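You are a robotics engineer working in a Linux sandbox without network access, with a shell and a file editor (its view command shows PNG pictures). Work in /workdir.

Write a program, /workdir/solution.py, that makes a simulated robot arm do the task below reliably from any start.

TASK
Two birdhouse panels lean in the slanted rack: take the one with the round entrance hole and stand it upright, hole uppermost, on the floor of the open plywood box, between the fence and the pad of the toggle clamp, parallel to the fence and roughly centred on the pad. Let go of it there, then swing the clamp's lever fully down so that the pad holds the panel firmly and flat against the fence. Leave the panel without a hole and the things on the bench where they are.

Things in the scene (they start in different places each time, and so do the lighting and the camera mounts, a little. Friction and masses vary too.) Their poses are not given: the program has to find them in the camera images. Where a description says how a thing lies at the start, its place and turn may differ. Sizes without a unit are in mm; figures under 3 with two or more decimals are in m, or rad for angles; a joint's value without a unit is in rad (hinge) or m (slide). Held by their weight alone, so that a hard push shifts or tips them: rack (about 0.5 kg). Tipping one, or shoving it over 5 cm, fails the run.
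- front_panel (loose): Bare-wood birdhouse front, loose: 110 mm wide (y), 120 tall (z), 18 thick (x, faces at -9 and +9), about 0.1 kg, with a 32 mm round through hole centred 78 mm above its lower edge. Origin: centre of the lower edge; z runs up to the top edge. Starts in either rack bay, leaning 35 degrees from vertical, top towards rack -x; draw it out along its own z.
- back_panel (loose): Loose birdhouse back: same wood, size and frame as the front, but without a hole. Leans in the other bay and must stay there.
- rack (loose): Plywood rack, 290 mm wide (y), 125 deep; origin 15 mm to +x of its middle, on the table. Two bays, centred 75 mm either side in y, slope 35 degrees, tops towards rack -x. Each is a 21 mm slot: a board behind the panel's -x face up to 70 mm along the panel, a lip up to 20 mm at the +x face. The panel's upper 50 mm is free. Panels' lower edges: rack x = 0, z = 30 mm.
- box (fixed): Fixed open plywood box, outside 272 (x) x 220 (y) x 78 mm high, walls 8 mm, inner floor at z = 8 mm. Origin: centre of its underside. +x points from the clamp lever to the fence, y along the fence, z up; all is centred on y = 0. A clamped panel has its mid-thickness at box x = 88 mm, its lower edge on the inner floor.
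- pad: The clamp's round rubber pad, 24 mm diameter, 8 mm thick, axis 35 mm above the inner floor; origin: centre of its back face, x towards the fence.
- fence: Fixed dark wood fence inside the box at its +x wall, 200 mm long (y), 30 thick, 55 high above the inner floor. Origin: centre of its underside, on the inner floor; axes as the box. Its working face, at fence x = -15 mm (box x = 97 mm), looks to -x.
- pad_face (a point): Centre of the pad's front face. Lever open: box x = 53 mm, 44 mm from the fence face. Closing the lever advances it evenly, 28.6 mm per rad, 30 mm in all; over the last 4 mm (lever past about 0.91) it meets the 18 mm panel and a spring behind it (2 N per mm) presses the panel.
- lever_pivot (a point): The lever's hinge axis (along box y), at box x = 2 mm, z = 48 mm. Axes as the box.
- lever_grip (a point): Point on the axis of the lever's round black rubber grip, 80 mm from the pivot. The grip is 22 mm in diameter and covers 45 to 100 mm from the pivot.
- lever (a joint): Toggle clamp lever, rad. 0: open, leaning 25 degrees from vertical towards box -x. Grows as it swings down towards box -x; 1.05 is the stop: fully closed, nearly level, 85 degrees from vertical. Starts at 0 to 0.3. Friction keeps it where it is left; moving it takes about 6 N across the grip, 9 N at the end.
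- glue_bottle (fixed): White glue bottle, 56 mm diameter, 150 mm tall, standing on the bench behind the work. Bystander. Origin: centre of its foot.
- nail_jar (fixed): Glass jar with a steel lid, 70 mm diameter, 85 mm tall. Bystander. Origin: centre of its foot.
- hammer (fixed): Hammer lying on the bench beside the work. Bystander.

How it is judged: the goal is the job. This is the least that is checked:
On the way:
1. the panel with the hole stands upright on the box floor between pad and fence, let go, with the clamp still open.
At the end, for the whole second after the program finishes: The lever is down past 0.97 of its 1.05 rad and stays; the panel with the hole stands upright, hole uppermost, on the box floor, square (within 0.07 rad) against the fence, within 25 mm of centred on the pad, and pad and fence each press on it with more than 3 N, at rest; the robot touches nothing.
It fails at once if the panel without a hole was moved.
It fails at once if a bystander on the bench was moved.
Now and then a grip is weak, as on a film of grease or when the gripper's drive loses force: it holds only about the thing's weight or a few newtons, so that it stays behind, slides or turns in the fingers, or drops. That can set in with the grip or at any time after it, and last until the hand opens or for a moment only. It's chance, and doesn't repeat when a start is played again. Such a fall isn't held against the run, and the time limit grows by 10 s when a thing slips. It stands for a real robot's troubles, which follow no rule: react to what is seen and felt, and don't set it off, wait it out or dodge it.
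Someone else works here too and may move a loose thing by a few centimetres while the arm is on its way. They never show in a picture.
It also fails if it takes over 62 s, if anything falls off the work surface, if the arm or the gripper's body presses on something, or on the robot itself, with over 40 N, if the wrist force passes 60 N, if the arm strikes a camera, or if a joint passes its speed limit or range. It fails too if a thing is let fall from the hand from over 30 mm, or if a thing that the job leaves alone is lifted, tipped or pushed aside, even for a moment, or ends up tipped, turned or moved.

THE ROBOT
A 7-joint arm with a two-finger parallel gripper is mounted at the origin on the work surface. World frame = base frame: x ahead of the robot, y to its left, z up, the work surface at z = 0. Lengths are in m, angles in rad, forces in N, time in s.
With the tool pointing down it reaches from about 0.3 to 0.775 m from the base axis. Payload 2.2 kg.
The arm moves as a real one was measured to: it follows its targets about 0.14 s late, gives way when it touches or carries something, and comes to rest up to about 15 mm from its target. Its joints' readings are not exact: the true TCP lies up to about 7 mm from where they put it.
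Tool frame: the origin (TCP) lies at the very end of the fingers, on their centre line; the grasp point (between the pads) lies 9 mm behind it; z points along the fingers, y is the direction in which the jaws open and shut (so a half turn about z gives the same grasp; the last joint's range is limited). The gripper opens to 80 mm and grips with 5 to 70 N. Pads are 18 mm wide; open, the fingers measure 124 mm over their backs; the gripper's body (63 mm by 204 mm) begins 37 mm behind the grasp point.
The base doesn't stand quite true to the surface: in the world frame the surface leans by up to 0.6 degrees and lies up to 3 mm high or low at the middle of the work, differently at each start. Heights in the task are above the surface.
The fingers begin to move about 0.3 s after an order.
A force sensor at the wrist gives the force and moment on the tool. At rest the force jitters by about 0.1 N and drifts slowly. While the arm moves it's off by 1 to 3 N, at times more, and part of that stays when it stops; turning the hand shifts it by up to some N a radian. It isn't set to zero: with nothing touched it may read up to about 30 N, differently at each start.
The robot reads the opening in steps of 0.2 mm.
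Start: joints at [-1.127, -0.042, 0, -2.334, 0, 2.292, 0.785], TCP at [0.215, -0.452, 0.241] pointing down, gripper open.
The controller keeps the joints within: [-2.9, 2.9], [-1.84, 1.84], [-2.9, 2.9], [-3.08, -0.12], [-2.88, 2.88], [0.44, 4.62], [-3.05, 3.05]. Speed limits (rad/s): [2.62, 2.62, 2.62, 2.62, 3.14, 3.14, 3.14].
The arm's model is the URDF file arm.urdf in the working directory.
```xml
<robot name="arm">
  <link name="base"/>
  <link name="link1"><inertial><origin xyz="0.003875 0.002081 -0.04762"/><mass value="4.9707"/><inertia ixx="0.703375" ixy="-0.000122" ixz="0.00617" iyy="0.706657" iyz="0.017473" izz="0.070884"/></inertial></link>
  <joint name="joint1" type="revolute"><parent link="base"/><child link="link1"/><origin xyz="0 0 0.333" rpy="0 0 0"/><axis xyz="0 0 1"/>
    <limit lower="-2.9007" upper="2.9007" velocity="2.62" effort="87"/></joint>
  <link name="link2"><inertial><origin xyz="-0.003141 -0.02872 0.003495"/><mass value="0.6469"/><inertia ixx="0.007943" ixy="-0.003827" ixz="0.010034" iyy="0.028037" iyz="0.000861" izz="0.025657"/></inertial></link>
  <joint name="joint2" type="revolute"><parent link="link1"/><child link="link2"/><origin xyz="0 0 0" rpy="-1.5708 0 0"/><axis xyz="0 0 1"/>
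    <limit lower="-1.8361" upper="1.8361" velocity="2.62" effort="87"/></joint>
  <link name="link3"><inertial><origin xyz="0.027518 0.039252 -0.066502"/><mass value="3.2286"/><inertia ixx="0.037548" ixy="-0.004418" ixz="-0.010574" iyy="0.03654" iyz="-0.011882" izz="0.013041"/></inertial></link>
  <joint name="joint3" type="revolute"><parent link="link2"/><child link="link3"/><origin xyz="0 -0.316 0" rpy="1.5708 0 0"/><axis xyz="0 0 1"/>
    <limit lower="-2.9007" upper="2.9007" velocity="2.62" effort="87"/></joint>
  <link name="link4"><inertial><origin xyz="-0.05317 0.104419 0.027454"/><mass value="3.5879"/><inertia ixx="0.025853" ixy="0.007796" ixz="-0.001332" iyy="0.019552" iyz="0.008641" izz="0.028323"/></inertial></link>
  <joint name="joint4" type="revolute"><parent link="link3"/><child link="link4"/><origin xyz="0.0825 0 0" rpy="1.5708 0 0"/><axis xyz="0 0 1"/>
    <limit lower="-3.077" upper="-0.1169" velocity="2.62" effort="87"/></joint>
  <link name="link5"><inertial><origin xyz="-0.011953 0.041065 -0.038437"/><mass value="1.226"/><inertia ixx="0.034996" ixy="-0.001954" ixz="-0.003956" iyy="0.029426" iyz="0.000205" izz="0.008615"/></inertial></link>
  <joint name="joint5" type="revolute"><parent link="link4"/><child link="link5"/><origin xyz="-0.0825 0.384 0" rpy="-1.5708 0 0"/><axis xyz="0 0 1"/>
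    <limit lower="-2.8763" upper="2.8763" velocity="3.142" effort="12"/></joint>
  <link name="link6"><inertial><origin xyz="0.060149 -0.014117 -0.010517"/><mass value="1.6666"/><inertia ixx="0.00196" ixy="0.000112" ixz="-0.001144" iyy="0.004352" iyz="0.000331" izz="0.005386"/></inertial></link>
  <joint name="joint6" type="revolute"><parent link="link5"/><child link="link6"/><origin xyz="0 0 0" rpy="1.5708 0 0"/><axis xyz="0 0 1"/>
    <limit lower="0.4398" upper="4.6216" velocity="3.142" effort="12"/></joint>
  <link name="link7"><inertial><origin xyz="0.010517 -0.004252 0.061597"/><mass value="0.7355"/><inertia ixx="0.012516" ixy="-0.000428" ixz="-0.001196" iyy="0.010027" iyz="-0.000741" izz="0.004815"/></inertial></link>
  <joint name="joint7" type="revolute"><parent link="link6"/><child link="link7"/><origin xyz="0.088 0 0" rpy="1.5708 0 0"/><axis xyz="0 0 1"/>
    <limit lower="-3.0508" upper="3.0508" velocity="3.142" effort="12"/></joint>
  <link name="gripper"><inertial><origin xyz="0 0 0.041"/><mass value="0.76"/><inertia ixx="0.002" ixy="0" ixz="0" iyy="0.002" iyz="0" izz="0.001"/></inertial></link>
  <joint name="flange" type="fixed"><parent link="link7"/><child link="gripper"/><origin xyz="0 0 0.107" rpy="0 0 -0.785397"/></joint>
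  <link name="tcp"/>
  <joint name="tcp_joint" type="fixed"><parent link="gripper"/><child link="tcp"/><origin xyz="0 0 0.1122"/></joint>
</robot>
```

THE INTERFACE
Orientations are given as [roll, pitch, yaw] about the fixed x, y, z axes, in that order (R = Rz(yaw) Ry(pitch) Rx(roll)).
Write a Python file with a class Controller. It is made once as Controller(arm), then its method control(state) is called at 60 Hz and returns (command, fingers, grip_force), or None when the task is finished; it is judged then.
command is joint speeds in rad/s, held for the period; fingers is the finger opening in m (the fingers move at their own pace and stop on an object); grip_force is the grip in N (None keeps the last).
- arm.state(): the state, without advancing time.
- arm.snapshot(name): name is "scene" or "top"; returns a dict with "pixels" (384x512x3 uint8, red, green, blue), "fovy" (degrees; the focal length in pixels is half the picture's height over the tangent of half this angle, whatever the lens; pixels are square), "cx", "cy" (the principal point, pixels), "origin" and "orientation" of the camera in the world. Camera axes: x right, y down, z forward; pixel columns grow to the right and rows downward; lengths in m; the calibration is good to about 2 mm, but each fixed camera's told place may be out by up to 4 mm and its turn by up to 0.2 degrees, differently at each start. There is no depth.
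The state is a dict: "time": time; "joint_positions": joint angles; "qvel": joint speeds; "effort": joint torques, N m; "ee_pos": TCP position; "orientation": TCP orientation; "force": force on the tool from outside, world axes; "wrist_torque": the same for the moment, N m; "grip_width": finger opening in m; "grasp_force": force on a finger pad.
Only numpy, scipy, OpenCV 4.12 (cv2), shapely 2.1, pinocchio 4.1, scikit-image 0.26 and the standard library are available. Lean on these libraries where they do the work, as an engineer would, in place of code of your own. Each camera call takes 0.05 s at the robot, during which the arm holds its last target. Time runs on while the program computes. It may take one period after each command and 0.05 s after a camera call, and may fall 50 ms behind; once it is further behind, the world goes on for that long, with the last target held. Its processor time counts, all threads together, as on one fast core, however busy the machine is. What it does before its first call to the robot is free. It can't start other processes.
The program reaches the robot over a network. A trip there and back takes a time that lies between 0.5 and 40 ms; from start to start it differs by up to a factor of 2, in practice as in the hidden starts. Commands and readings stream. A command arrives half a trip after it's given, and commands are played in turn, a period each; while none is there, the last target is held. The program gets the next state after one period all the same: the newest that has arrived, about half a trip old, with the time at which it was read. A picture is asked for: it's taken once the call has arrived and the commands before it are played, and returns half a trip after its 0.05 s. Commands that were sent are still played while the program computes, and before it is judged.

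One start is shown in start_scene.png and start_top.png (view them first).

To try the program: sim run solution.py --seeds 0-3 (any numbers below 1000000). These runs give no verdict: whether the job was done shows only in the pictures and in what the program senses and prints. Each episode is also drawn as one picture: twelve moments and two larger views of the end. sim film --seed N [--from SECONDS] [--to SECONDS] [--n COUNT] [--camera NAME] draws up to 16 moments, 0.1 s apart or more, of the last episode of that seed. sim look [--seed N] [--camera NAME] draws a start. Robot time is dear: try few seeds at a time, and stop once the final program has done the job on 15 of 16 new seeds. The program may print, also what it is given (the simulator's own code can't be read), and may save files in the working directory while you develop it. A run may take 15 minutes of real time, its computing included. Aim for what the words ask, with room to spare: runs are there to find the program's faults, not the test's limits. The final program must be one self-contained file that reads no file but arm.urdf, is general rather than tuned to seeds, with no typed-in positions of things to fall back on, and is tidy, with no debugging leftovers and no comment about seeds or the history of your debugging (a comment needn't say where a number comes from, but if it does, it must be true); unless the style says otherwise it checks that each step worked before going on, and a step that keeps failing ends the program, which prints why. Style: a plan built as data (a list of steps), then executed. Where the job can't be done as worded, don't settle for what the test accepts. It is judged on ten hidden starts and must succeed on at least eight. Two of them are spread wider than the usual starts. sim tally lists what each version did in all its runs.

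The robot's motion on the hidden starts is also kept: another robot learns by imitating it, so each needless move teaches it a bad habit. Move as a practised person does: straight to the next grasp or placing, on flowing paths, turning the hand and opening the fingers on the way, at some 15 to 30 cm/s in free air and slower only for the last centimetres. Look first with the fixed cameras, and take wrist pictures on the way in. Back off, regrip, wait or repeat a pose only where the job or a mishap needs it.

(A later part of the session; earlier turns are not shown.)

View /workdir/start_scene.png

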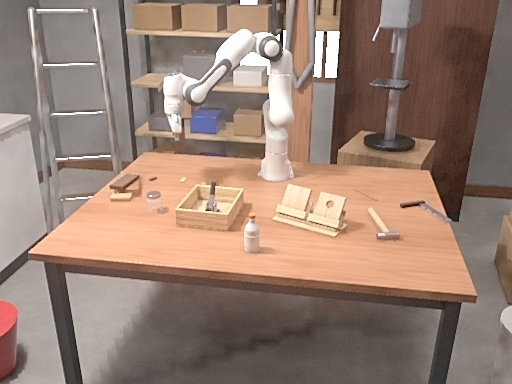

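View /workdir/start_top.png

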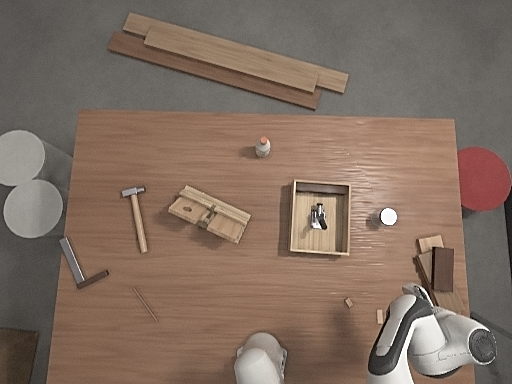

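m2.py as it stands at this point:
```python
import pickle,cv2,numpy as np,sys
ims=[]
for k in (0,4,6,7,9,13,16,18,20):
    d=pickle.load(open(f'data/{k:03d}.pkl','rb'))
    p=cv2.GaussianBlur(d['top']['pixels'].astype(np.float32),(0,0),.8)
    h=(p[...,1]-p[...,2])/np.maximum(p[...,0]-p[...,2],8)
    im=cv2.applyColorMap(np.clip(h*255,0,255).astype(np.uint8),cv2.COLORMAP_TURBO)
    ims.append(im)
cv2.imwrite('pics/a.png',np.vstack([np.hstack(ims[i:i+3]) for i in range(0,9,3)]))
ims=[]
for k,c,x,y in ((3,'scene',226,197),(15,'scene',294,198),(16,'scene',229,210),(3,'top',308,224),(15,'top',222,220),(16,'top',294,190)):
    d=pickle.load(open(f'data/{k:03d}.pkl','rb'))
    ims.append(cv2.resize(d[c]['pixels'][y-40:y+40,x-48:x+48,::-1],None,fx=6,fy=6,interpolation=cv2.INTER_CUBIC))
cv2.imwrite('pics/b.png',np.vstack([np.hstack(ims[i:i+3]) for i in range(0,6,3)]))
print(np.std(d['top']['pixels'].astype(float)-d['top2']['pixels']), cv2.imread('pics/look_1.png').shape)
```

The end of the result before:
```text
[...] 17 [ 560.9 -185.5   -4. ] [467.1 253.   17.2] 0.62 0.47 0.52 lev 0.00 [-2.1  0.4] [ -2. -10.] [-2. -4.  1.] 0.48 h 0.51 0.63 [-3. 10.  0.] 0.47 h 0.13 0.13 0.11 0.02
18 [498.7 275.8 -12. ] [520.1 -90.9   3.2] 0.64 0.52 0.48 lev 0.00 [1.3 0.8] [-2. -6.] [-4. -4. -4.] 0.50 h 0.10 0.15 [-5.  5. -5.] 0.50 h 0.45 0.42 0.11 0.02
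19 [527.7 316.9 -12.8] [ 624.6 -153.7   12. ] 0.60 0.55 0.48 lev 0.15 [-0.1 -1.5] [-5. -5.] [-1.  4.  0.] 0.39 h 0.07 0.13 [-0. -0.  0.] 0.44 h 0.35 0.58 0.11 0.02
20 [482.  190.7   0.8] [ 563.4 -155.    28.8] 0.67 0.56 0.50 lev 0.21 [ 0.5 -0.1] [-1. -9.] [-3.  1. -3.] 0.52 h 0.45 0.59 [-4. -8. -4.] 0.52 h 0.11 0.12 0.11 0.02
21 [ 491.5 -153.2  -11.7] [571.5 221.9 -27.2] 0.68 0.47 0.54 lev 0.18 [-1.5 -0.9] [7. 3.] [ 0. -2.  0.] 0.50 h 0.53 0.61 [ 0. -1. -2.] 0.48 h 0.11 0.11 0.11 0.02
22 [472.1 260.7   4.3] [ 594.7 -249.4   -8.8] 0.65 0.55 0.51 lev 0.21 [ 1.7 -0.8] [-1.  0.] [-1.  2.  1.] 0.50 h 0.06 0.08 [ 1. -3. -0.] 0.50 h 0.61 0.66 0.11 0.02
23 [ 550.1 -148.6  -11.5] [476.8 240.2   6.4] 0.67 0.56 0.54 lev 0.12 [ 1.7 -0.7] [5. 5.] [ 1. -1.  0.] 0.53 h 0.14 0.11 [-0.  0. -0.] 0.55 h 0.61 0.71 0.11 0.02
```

```bash
cd /workdir; cat > p2.py <<'E'
# ---------------------------------------------------------------- arm

# The hand's frame sits at the TCP, with x the way the jaws move and z back along the fingers, so that it
# is parallel to a held panel's frame. A hand pose is the vector x, y, z, roll, pitch, yaw.
HAND_AXES = np.array([[0.0, 1, 0], [1, 0, 0], [0, 0, -1]])
JOINT_SPEED = np.array([2.62, 2.62, 2.62, 2.62, 3.14, 3.14, 3.14])


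def to_vector(pose):
    return np.r_[pose[:3, 3], pin.rpy.matrixToRpy(pose[:3, :3])]


class Kinematics:
    def __init__(self):
        self.model = pin.buildModelFromUrdf("arm.urdf")
        self.data = self.model.createData()
        self.tcp = self.model.getFrameId("tcp")
        self.low, self.high = self.model.lowerPositionLimit, self.model.upperPositionLimit

    def forward(self, joints):
        """The hand's frame and its Jacobian."""
        jacobian = pin.computeFrameJacobian(self.model, self.data, joints, self.tcp, pin.LOCAL_WORLD_ALIGNED)
        pose = self.data.oMf[self.tcp].homogeneous
        pose[:3, :3] = pose[:3, :3] @ HAND_AXES
        return pose, jacobian

    def solve(self, pose, liked, joints, rounds=30, turn_weight=500.0, margin=0.25):
        """Joints that reach `pose`, near `liked` and clear of the limits, searched from `joints`; and their cost."""
        axes = pin.rpy.rpyToMatrix(pose[3:])
        weights = np.repeat([1500.0, turn_weight], 3)
        for _ in range(rounds):
            now, jacobian = self.forward(joints)
            error = weights * np.r_[pose[:3] - now[:3, 3], pin.log3(axes @ now[:3, :3].T)]
            jacobian = weights[:, None] * jacobian
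            excess = np.clip(joints, self.low + margin, self.high - margin) - joints
            wall = 1000 * np.abs(excess)
            step = np.linalg.solve(jacobian.T @ jacobian + np.diag(2 + 2 * wall),
                                   jacobian.T @ error + liked - joints + wall * excess)
            joints = joints + step * min(1, 0.3 / (np.abs(step).max() + 1e-9))
        return joints, error @ error + (joints - liked) @ (joints - liked) + wall @ excess**2

    def posture(self, pose):
        """The most relaxed of the ways in which the arm can reach `pose`."""
        bearing = np.arctan2(pose[1], pose[0])
        relaxed = np.array([bearing, 0, 0, -2.4, 0, 2.6, bearing - pose[5] - np.pi / 4])
        starts = [relaxed + (0, 0, 0, 0, twist, bend, -twist) for twist, bend in ((0, 0.8), (-1.3, 0), (1.3, 0))]
        return min((self.solve(pose, relaxed, start) for start in starts), key=lambda found: found[1])[0]


@dataclass
class Stroke:
    change: np.ndarray  # of the hand pose and of the joints
    start: float
    duration: float

    def share(self, time):
        u = min(max((time - self.start) / self.duration, 0), 1)
        return u * u * (3 - 2 * u)


class Hand:
    """Moves the hand by smooth strokes that may overlap, and learns away the arm's sag as it goes."""

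    def __init__(self, state):
        self.kinematics = Kinematics()
        self.joints = np.array(state["joint_positions"])
        self.sent, self.expected, self.trim = self.joints.copy(), self.joints.copy(), np.zeros(7)
        self.history = deque([self.joints] * 4, 4)
        self.aim = np.r_[to_vector(self.kinematics.forward(self.joints)[0]), self.joints]
        self.strokes, self.time = [], 0.0
        self.trimming = True
        self.opening, self.grip_force = 80 * MM, 50.0
        self.forces, self.zero = deque(maxlen=4), np.zeros(3)
        self.sense(state)

    def sense(self, state):
        self.state = state
        self.pose = self.kinematics.forward(np.array(state["joint_positions"]))[0]
        self.width = state["grip_width"]
        self.forces.append(state["force"])

    @property
    def force(self):
        return np.mean(self.forces, 0) - self.zero

    def tare(self):
        self.zero = np.mean(self.forces, 0)

    @property
    def goal(self):
        return self.aim + sum(stroke.change * (1 - stroke.share(self.time)) for stroke in self.strokes)

    @property
    def time_left(self):
        return max([stroke.start + stroke.duration - self.time for stroke in self.strokes], default=0)

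    def move(self, pose, speed, overlap=0.0, joints=None):
        """Queue a stroke to the frame `pose` at a mean `speed`; it starts `overlap` seconds before the others end."""
        last, pose = self.goal, to_vector(pose)
        if joints is None:
            joints = self.kinematics.solve(pose, last[6:], last[6:], rounds=12)[0]
        change = np.r_[pose, joints] - last
        duration = max(np.linalg.norm(change[:3]) / speed, np.abs(change[3:]).max() / 1.2, 0.35)
        self.strokes.append(Stroke(change, self.time + max(self.time_left - overlap, 0), duration))

    def shift(self, offset):
        """Add a small offset to wherever the hand is going."""
        jacobian = self.kinematics.forward(self.aim[6:])[1]
        joints = jacobian.T @ np.linalg.solve(jacobian @ jacobian.T + 1e-4 * np.eye(6), np.r_[offset, 0, 0, 0])
        self.aim += np.r_[offset, 0, 0, 0, joints]

    def stop(self):
        self.strokes = []

    def until(self, time_left=0.0):
        while self.time_left > time_left:
            yield

    def wait(self, seconds):
        for _ in range(round(seconds / PERIOD)):
            yield

    def command(self):
        before, self.time = self.time, self.time + PERIOD
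        for stroke in self.strokes:
            self.aim += stroke.change * (stroke.share(self.time) - stroke.share(before))
        self.strokes = [stroke for stroke in self.strokes if stroke.share(self.time) < 1]
        self.joints = self.kinematics.solve(self.aim[:6], self.aim[6:], self.joints, 3, turn_weight=5.0, margin=0.1)[0]
        self.history.append(self.joints)
        pace = (self.history[0] - self.expected) / 0.11
        self.expected += pace * PERIOD
        if self.trimming:
            rate = 2.5 / (1 + (np.abs(pace).max() / 0.4) ** 2)
            self.trim = np.clip(self.trim + rate * PERIOD * (self.expected - self.state["joint_positions"]), -0.06, 0.06)
        target = np.clip(self.joints + self.trim, self.kinematics.low + 0.02, self.kinematics.high - 0.02)
        speeds = np.clip((target - self.sent) / PERIOD, -0.8 * JOINT_SPEED, 0.8 * JOINT_SPEED)
        self.sent += speeds * PERIOD
        return speeds, self.opening, self.grip_force


E
cat > p3.py <<'E'
# ---------------------------------------------------------------- the job

GRASP_HEIGHT = 92 * MM  # of the TCP above the panel's lower edge
HOVER_HEIGHT = 145 * MM
CARRY_Z = 165 * MM  # of the panel's lower edge: clear of the other panel and the lever
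FAST, SLOW = 0.22, 0.08


class Job:
    def __init__(self, arm):
        self.arm = arm
        self.hand = Hand(arm.state())
        self.scene_shift = np.zeros(2)

    def look(self):
        return [Picture(self.arm.snapshot("top")), Picture(self.arm.snapshot("scene"), self.scene_shift)]

    def survey(self):
        top, scene = self.look()
        self.box, box_match = find_box(top)
        self.rack, rack_match = find_rack(top, self.box)
        self.lever_angle = find_lever_angle(top, self.box)
        seen, _ = fit(FULL_RACK, self.rack, [scene], y=0.021, z=0.021)
        self.scene_shift = scene.project(seen[:3, 3]) - scene.project(self.rack[:3, 3])
        scene.centre += self.scene_shift
        panels = {side: self.panel_in_bay(side, [top, scene]) for side in (-1, 1)}
        holes = {side: sum(fit(HOLE, panel, [picture], y=0.005, z=0.005)[1] for picture in (top, scene))
                 for side, panel in panels.items()}
        self.side = max(holes, key=holes.get)
        self.panel = panels[self.side]
        yield

    def panel_in_bay(self, side, pictures):
        resting = self.rack @ bay(side) @ frame((-1.5 * MM, 0, 0))
        return fit(PANEL, resting, pictures, [(RACK, self.rack)], y=0.014)[0]

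    def reach(self):
        hand = self.hand
        hover = self.panel @ frame((0, 0, HOVER_HEIGHT))
        hand.move(frame((0, 0, 0.05)) @ hover, FAST, joints=hand.kinematics.solve(to_vector(frame((0, 0, 0.05)) @ hover), *[hand.kinematics.posture(to_vector(hover))]*2)[0])
        hand.move(hover, SLOW, overlap=0.6)
        hand.opening = 50 * MM
        yield from hand.until()
        self.look()

    def grasp(self):
        hand = self.hand
        hand.move(self.panel @ frame((0, 0, GRASP_HEIGHT)), SLOW)
        yield from hand.until()
        yield from hand.wait(0.6)
        self.look()
        while hand.opening > 0:
            hand.opening = max(hand.opening - 0.03 * PERIOD, 0)
            yield
        yield from hand.wait(0.3)

    def carry(self):
        hand = self.hand
        drawn = self.panel @ frame((0, 0, 45 * MM))
        grip = frame((0, 0, GRASP_HEIGHT))
        hand.move(drawn @ grip, SLOW)
        yaw = to_vector(drawn)[5]
        hand.move(frame((*drawn[:2, 3], CARRY_Z), (0, 0, yaw)) @ frame(rotvec=(0, -LEAN / 2, 0)) @ grip, 0.15, overlap=0.25)
        self.slot_x = (PAD_OPEN_X + PAD_TRAVEL * self.lever_angle + FENCE_X) / 2
        above = self.box @ frame((self.slot_x, 0, CARRY_Z)) @ grip
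        hand.move(above, FAST, overlap=0.45, joints=hand.kinematics.posture(to_vector(above)))
        hand.move(self.box @ frame((self.slot_x, 0, 0.09)) @ grip, 0.1, overlap=0.5)
        yield from hand.until()
        self.look()

    def place(self):
        hand = self.hand
        hand.tare()
        down, ahead = -self.box[:3, 2], self.box[:3, 0]
        while hand.pose[2, 3] > GRASP_HEIGHT + 0.035 and hand.force[2] < 6:
            hand.shift(down * 0.05 * PERIOD); yield
        hand.trimming = False
        for _ in range(80):
            if hand.force @ ahead < -4: break
            hand.shift(ahead * 0.02 * PERIOD); yield
        yield from hand.wait(0.4)
        hand.shift(-ahead * 0.003)
        for _ in range(150):
            if hand.force[2] > 6: break
            hand.shift(down * 0.025 * PERIOD); yield
        yield from hand.wait(0.4)
        hand.opening = 0.05
        yield from hand.wait(0.7)
        hand.trimming = True

    def push_pose(self, angle, gap=0):
        p = apply(self.box @ lever(angle), (GRIP_RADIUS + gap, 0, 0.078)) + self.box[:3, 0] * 0.008
        return frame(p, (0, 0, to_vector(self.box)[5] - np.pi / 2))

    def clamp(self):
        hand = self.hand
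        hand.move(frame((0, 0, 0.06)) @ hand.pose, 0.12)
        start = self.push_pose(self.lever_angle, 0.015)
        hand.move(frame((*start[:2, 3], 0.165)) @ frame(rotvec=(0, 0, to_vector(start)[5])), FAST, overlap=0.15)
        hand.move(start, SLOW, overlap=0.3)
        yield from hand.until(1.3)
        hand.opening = 0.01
        yield from hand.until()
        self.look()
        hand.tare()
        hand.trimming = False
        a, gap = self.lever_angle, 0.015
        while a < 1.5 and np.linalg.norm(hand.force) < 20:
            p = self.push_pose(min(a, 1.05), gap)[:3, 3]
            if gap > 0 or a >= 1.05: gap -= 0.04 * PERIOD
            else: a += 0.5 * PERIOD
            if gap < -0.04: break
            hand.shift(self.push_pose(min(a, 1.05), gap)[:3, 3] - p); yield
        yield from hand.wait(0.3)
        hand.move(frame((0, 0, 0.08)) @ hand.pose, 0.12)
        yield from hand.until()
        yield from hand.wait(0.2)


class Controller:
    def __init__(self, arm):
        self.job = Job(arm)
        self.steps = self.execute()

    def execute(self):
        for name in ("survey", "reach", "grasp", "carry", "place", "clamp"):
            self.current = name
            yield from getattr(self.job, name)()

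    def control(self, state):
        self.job.hand.sense(state)
        try:
            next(self.steps)
        except StopIteration:
            return None
        return self.job.hand.command()
E
cat > tail.py <<'E'


import pickle, os
_C = Controller
class _Arm:
    def __init__(s, arm): s.a = arm; s.shots = []; s.t = 0
    def state(s): return s.a.state()
    def snapshot(s, n):
        r = s.a.snapshot(n); s.shots.append((s.t, n, r, s.a.state())); return r
class Controller(_C):
    def __init__(s, arm):
        s.A = _Arm(arm); s.log = []; s.last = None
        super().__init__(s.A)
    def control(s, st):
        s.A.t = st['time']
        try: r = super().control(st)
        except Exception:
            import traceback; print(traceback.format_exc()); r = None
        h = s.job.hand
        if s.current != s.last: s.last = s.current; s.marks = getattr(s, 'marks', '') + ' %s@%.1f' % (s.current, st['time'])
        s.log.append(dict(st, step=s.current, aim=h.aim.copy(), joints=h.joints.copy(), sent=h.sent.copy(), trim=h.trim.copy(), expected=h.expected.copy(), opening=h.opening, zero=h.zero.copy()))
        if r is None:
            print(s.marks)
            pickle.dump(dict(log=s.log, shots=s.A.shots, job={k: v for k, v in vars(s.job).items() if isinstance(v, (np.ndarray, float, int))}), open('logs/last.pkl', 'wb'))
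        return r
E
cat > go.sh <<'E'
cat p1.py p2.py p3.py > solution.py; cat solution.py tail.py > dev.py; mkdir -p logs
for s in "$@"; do sim run dev.py --seeds $s-$s | grep -v '^1 run\|printed:'; mv logs/last.pkl logs/$s.pkl; done
E
cat > plot.py <<'E'
import pickle,sys,numpy as np,cv2
exec(open('p1.py').read());exec(open('p2.py').read())
K=Kinematics()
def load(s):
    D=pickle.load(open(f'logs/{s}.pkl','rb'));L=D['log'];A={k:np.array([l[k] for l in L]) for k in L[0]};return D,A
def plot(t,rows,steps,fn='pics/a.png'):
    W,H=1700,210;ims=[]
    for name,y in rows:
        y=y.reshape(len(t),-1);im=np.full((H,W,3),255,np.uint8);lo,hi=y.min(),y.max()+1e-9
        X=lambda v:60+(v-t[0])/(t[-1]-t[0])*(W-70);Y=lambda v:H-10-(v-lo)/(hi-lo)*(H-25)
        for v in np.linspace(lo,hi,5): cv2.putText(im,'%.3g'%v,(0,int(Y(v))),0,.4,(0,0,0));cv2.line(im,(60,int(Y(v))),(W,int(Y(v))),(230,)*3)
        if lo<0<hi:cv2.line(im,(60,int(Y(0))),(W,int(Y(0))),(150,)*3)
        dt=1 if t[-1]-t[0]>8 else .5
        for v in np.arange(np.ceil(t[0]),t[-1],dt): cv2.line(im,(int(X(v)),0),(int(X(v)),H),(225,)*3);cv2.putText(im,'%g'%v,(int(X(v)),H-1),0,.35,(0,0,0))
        for i in np.flatnonzero(steps[1:]!=steps[:-1])+1: cv2.line(im,(int(X(t[i])),0),(int(X(t[i])),H),(0,0,0));cv2.putText(im,steps[i],(int(X(t[i])),22),0,.4,(0,0,0))
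        for j in range(y.shape[1]): cv2.polylines(im,[np.c_[X(t),Y(y[:,j])].astype(np.int32)],False,[(0,0,255),(0,160,0),(255,0,0),(0,160,200),(200,0,200),(160,160,0),(0,0,0)][j],1,16)
        cv2.putText(im,name,(70,10),0,.45,(0,0,0));ims.append(im)
    cv2.imwrite(fn,np.vstack(ims))
if __name__=='__main__':
    D,A=load(sys.argv[1]);t=A['time'];m=(t>=float(sys.argv[2]))&(t<=float(sys.argv[3])) if len(sys.argv)>2 else t>=0
    A={k:v[m] for k,v in A.items()};t=A['time'];B=D['job']['box'];R=B[:3,:3]
    P=lambda Q:np.array([K.forward(q)[0] for q in Q])
    e,me,se=P(A['expected']),P(A['joint_positions']),P(A['sent'])
    plot(t,[('tcp in box mm',(A['ee_pos']-B[:3,3])@R*1e3),('meas-expected mm',np.clip((me-e)[:,:3,3]@R*1e3,-20,20)),('rot err deg',np.degrees([pin.log3(a[:3,:3]@b[:3,:3].T) for a,b in zip(me,e)])@R),('trim',A['trim']),('force(box)',(A['force']-A['force'][0])@R),('width,opening,graspF',np.c_[A['grip_width']*1e3,A['opening']*1e3,A['grasp_force']]),('q',A['joint_positions']),('speed',np.linalg.norm(np.gradient(A['ee_pos'],axis=0),axis=1)*60)],A['step'])
E
bash go.sh 0; python3 plot.py 0; ls pics
```

View /workdir/pics/a.png

```text
seed 0: ran (22.77 s, 0.18 s of it while the program computed)
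  peaks (forces smoothed over 0.04 s; joint_speed as a share of its limit): {'wrist_N': 20.01, 'joint_speed': 0.91}
     survey@0.0 reach@0.3 grasp@3.5 carry@7.0 place@9.4 clamp@14.9
seed 0 drawn, picture: /workdir/pics/film_25_0.png
a.png
b.png
film_25_0.png
look_1.png
m_scene0.png
m_scene1.png
m_top0.png
m_top1.png
```

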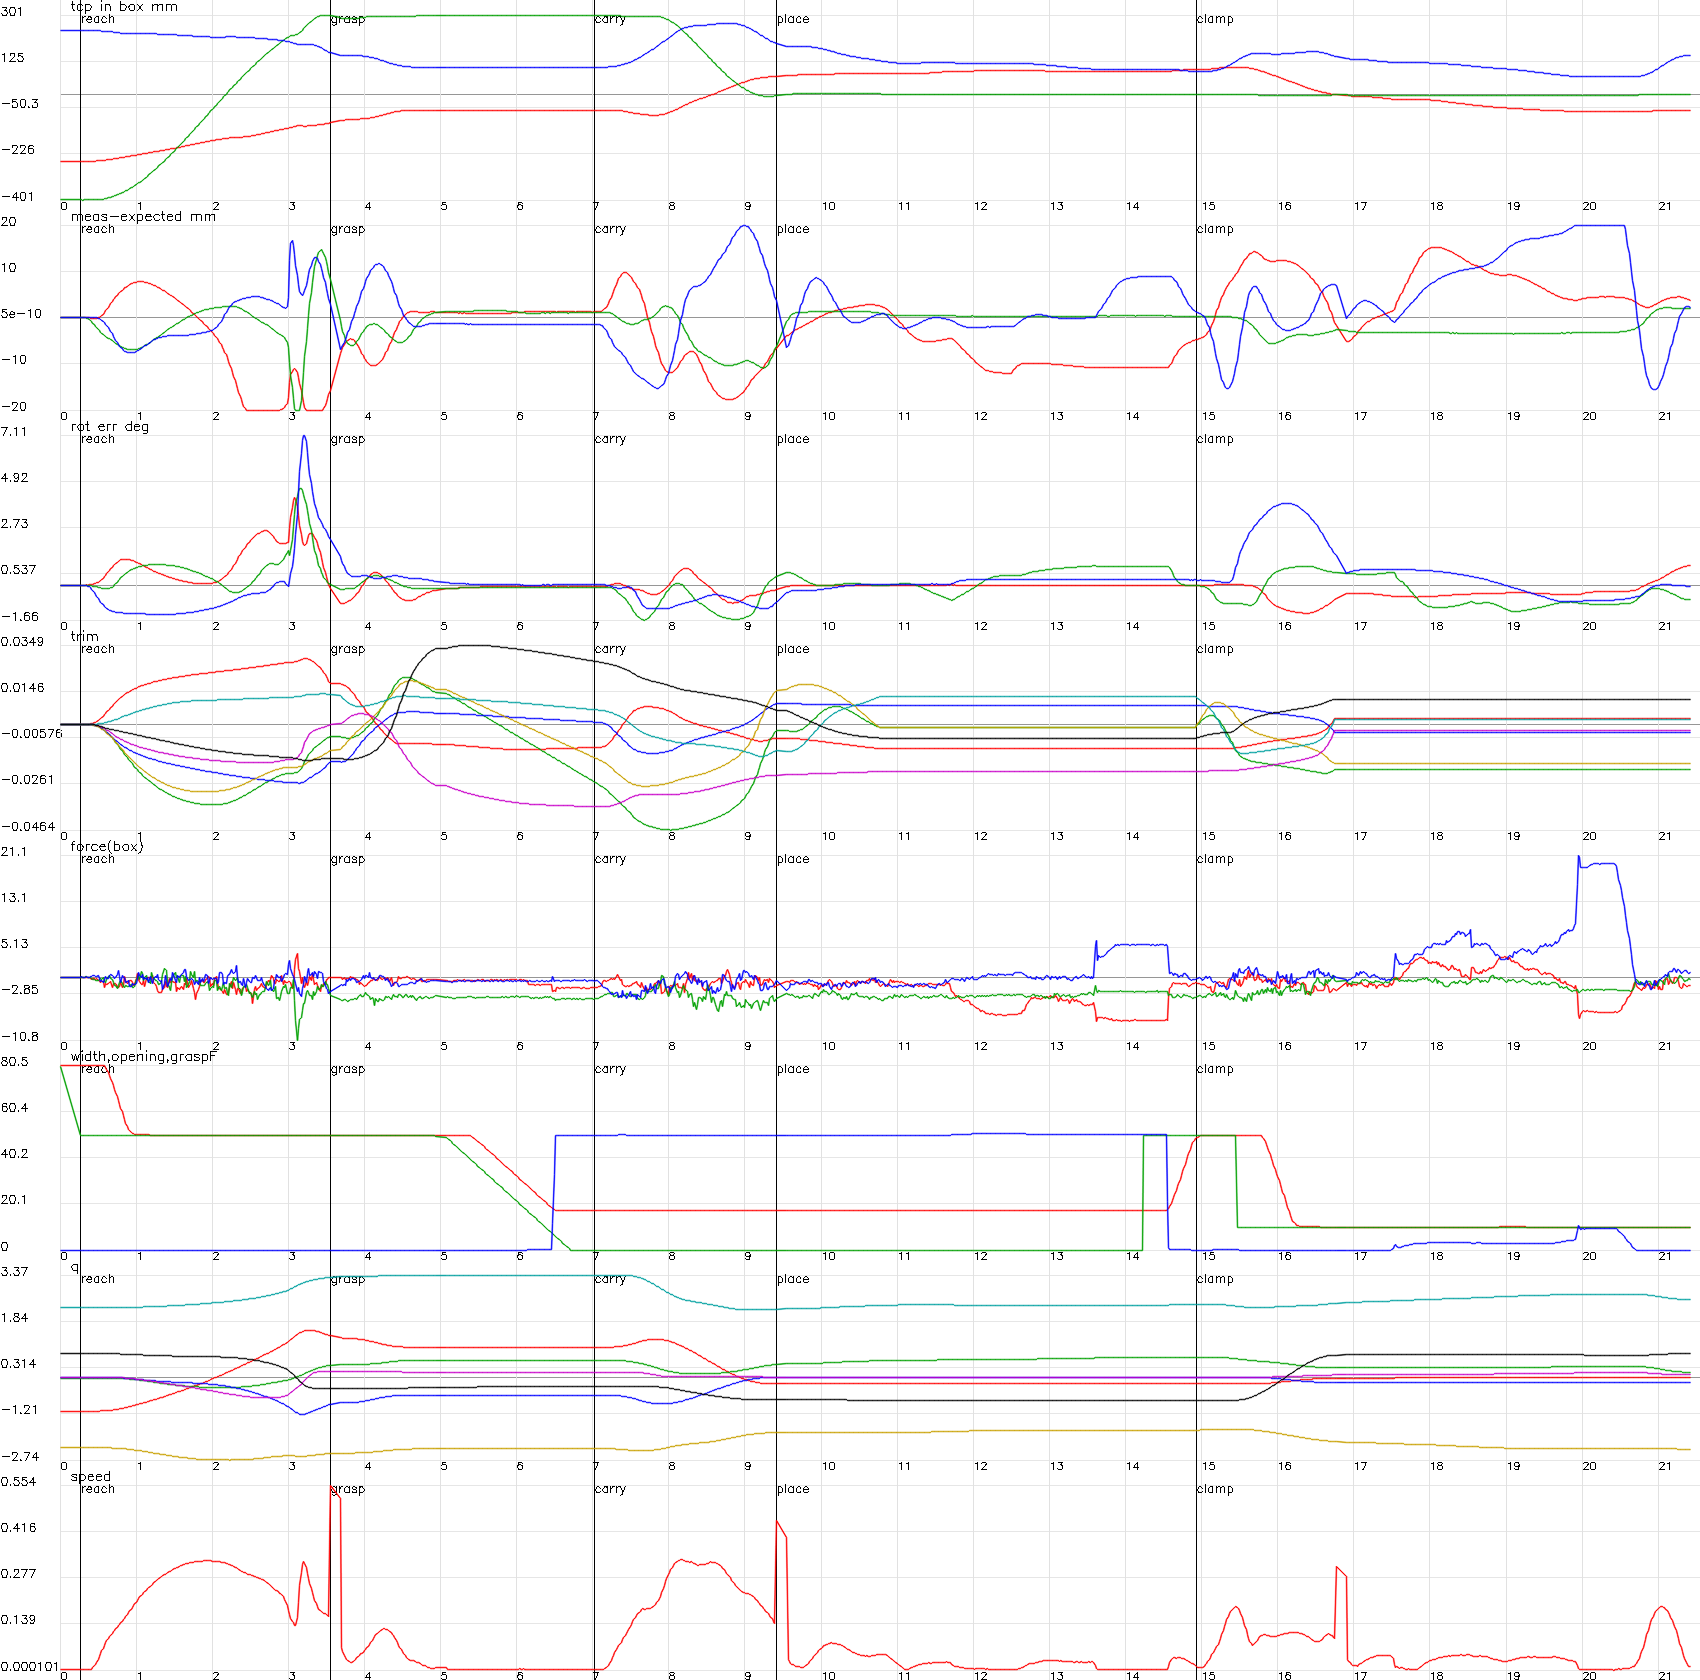

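View /workdir/pics/film_25_0.png

```bash
cd /workdir; cat > t7.py <<'E'
from plot import *
D,A=load(0);t=A['time'];q=A['joint_positions'];s=np.vstack([A['sent'][:1],A['sent'][:-1]])
v=A['qvel']
g=np.array([pin.computeGeneralizedGravity(K.model,K.data,x).copy() for x in q])
tau=A['effort']-g
rows=[('j%d sent-q, .14v, tau/500'%(j+1),np.c_[s[:,j]-q[:,j]-.14*v[:,j],np.sign(v[:,j])*np.minimum(abs(v[:,j]),.05)/10,tau[:,j]/300].clip(-.04,.04)) for j in range(7)]
plot(t,rows,A['step'])
ims=[]
for T,n,r,st in D['shots'][2:]:
    p=Picture(r);u=p.project(st['ee_pos']-(0,0,.02)).astype(int)
    ims.append(cv2.resize(r['pixels'][u[1]-50:u[1]+50,u[0]-50:u[0]+50,::-1],None,fx=4.5,fy=4.5,interpolation=cv2.INTER_CUBIC))
cv2.imwrite('pics/b.png',np.vstack([np.hstack(ims[0::2]),np.hstack(ims[1::2])]))
E
python3 t7.py; sim tally
```

View /workdir/pics/a.png

View /workdir/pics/b.png

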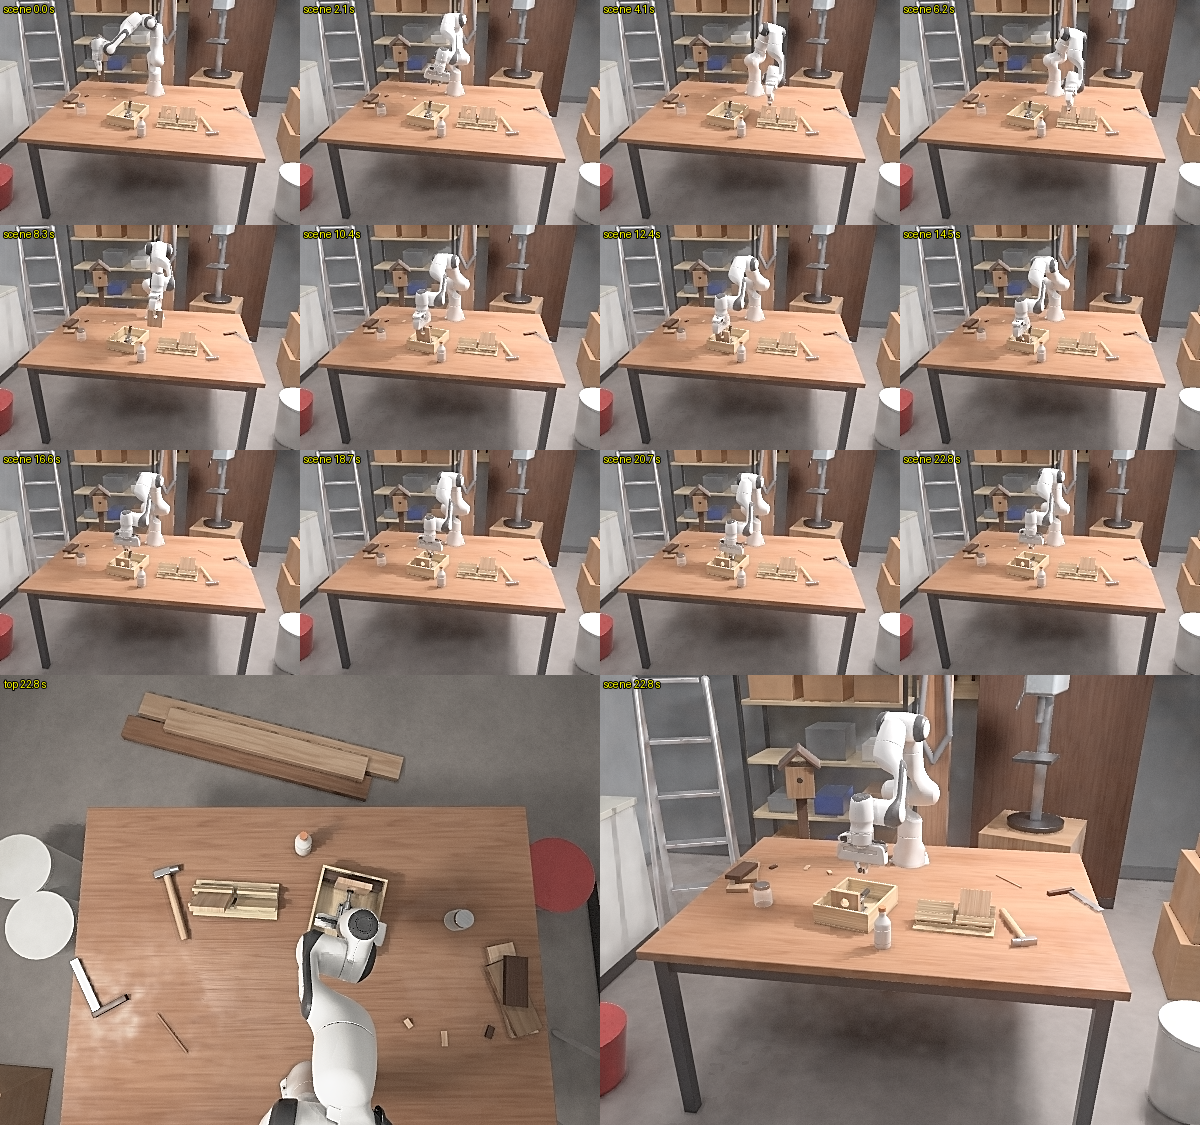

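```text
version 1, grab.py: 1 runs, on seeds 0; peak wrist force 0 N, highest fall 0 mm, largest shift of a thing to be left alone 0 mm
version 2, grab.py: 23 runs, on seeds 1-23; peak wrist force 0 N, highest fall 0 mm, largest shift of a thing to be left alone 0 mm
version 3, dev.py: 1 runs, on seeds 0; peak wrist force 20 N, highest fall 0 mm, largest shift of a thing to be left alone 0 mm
The program as it stands hasn't run.
```

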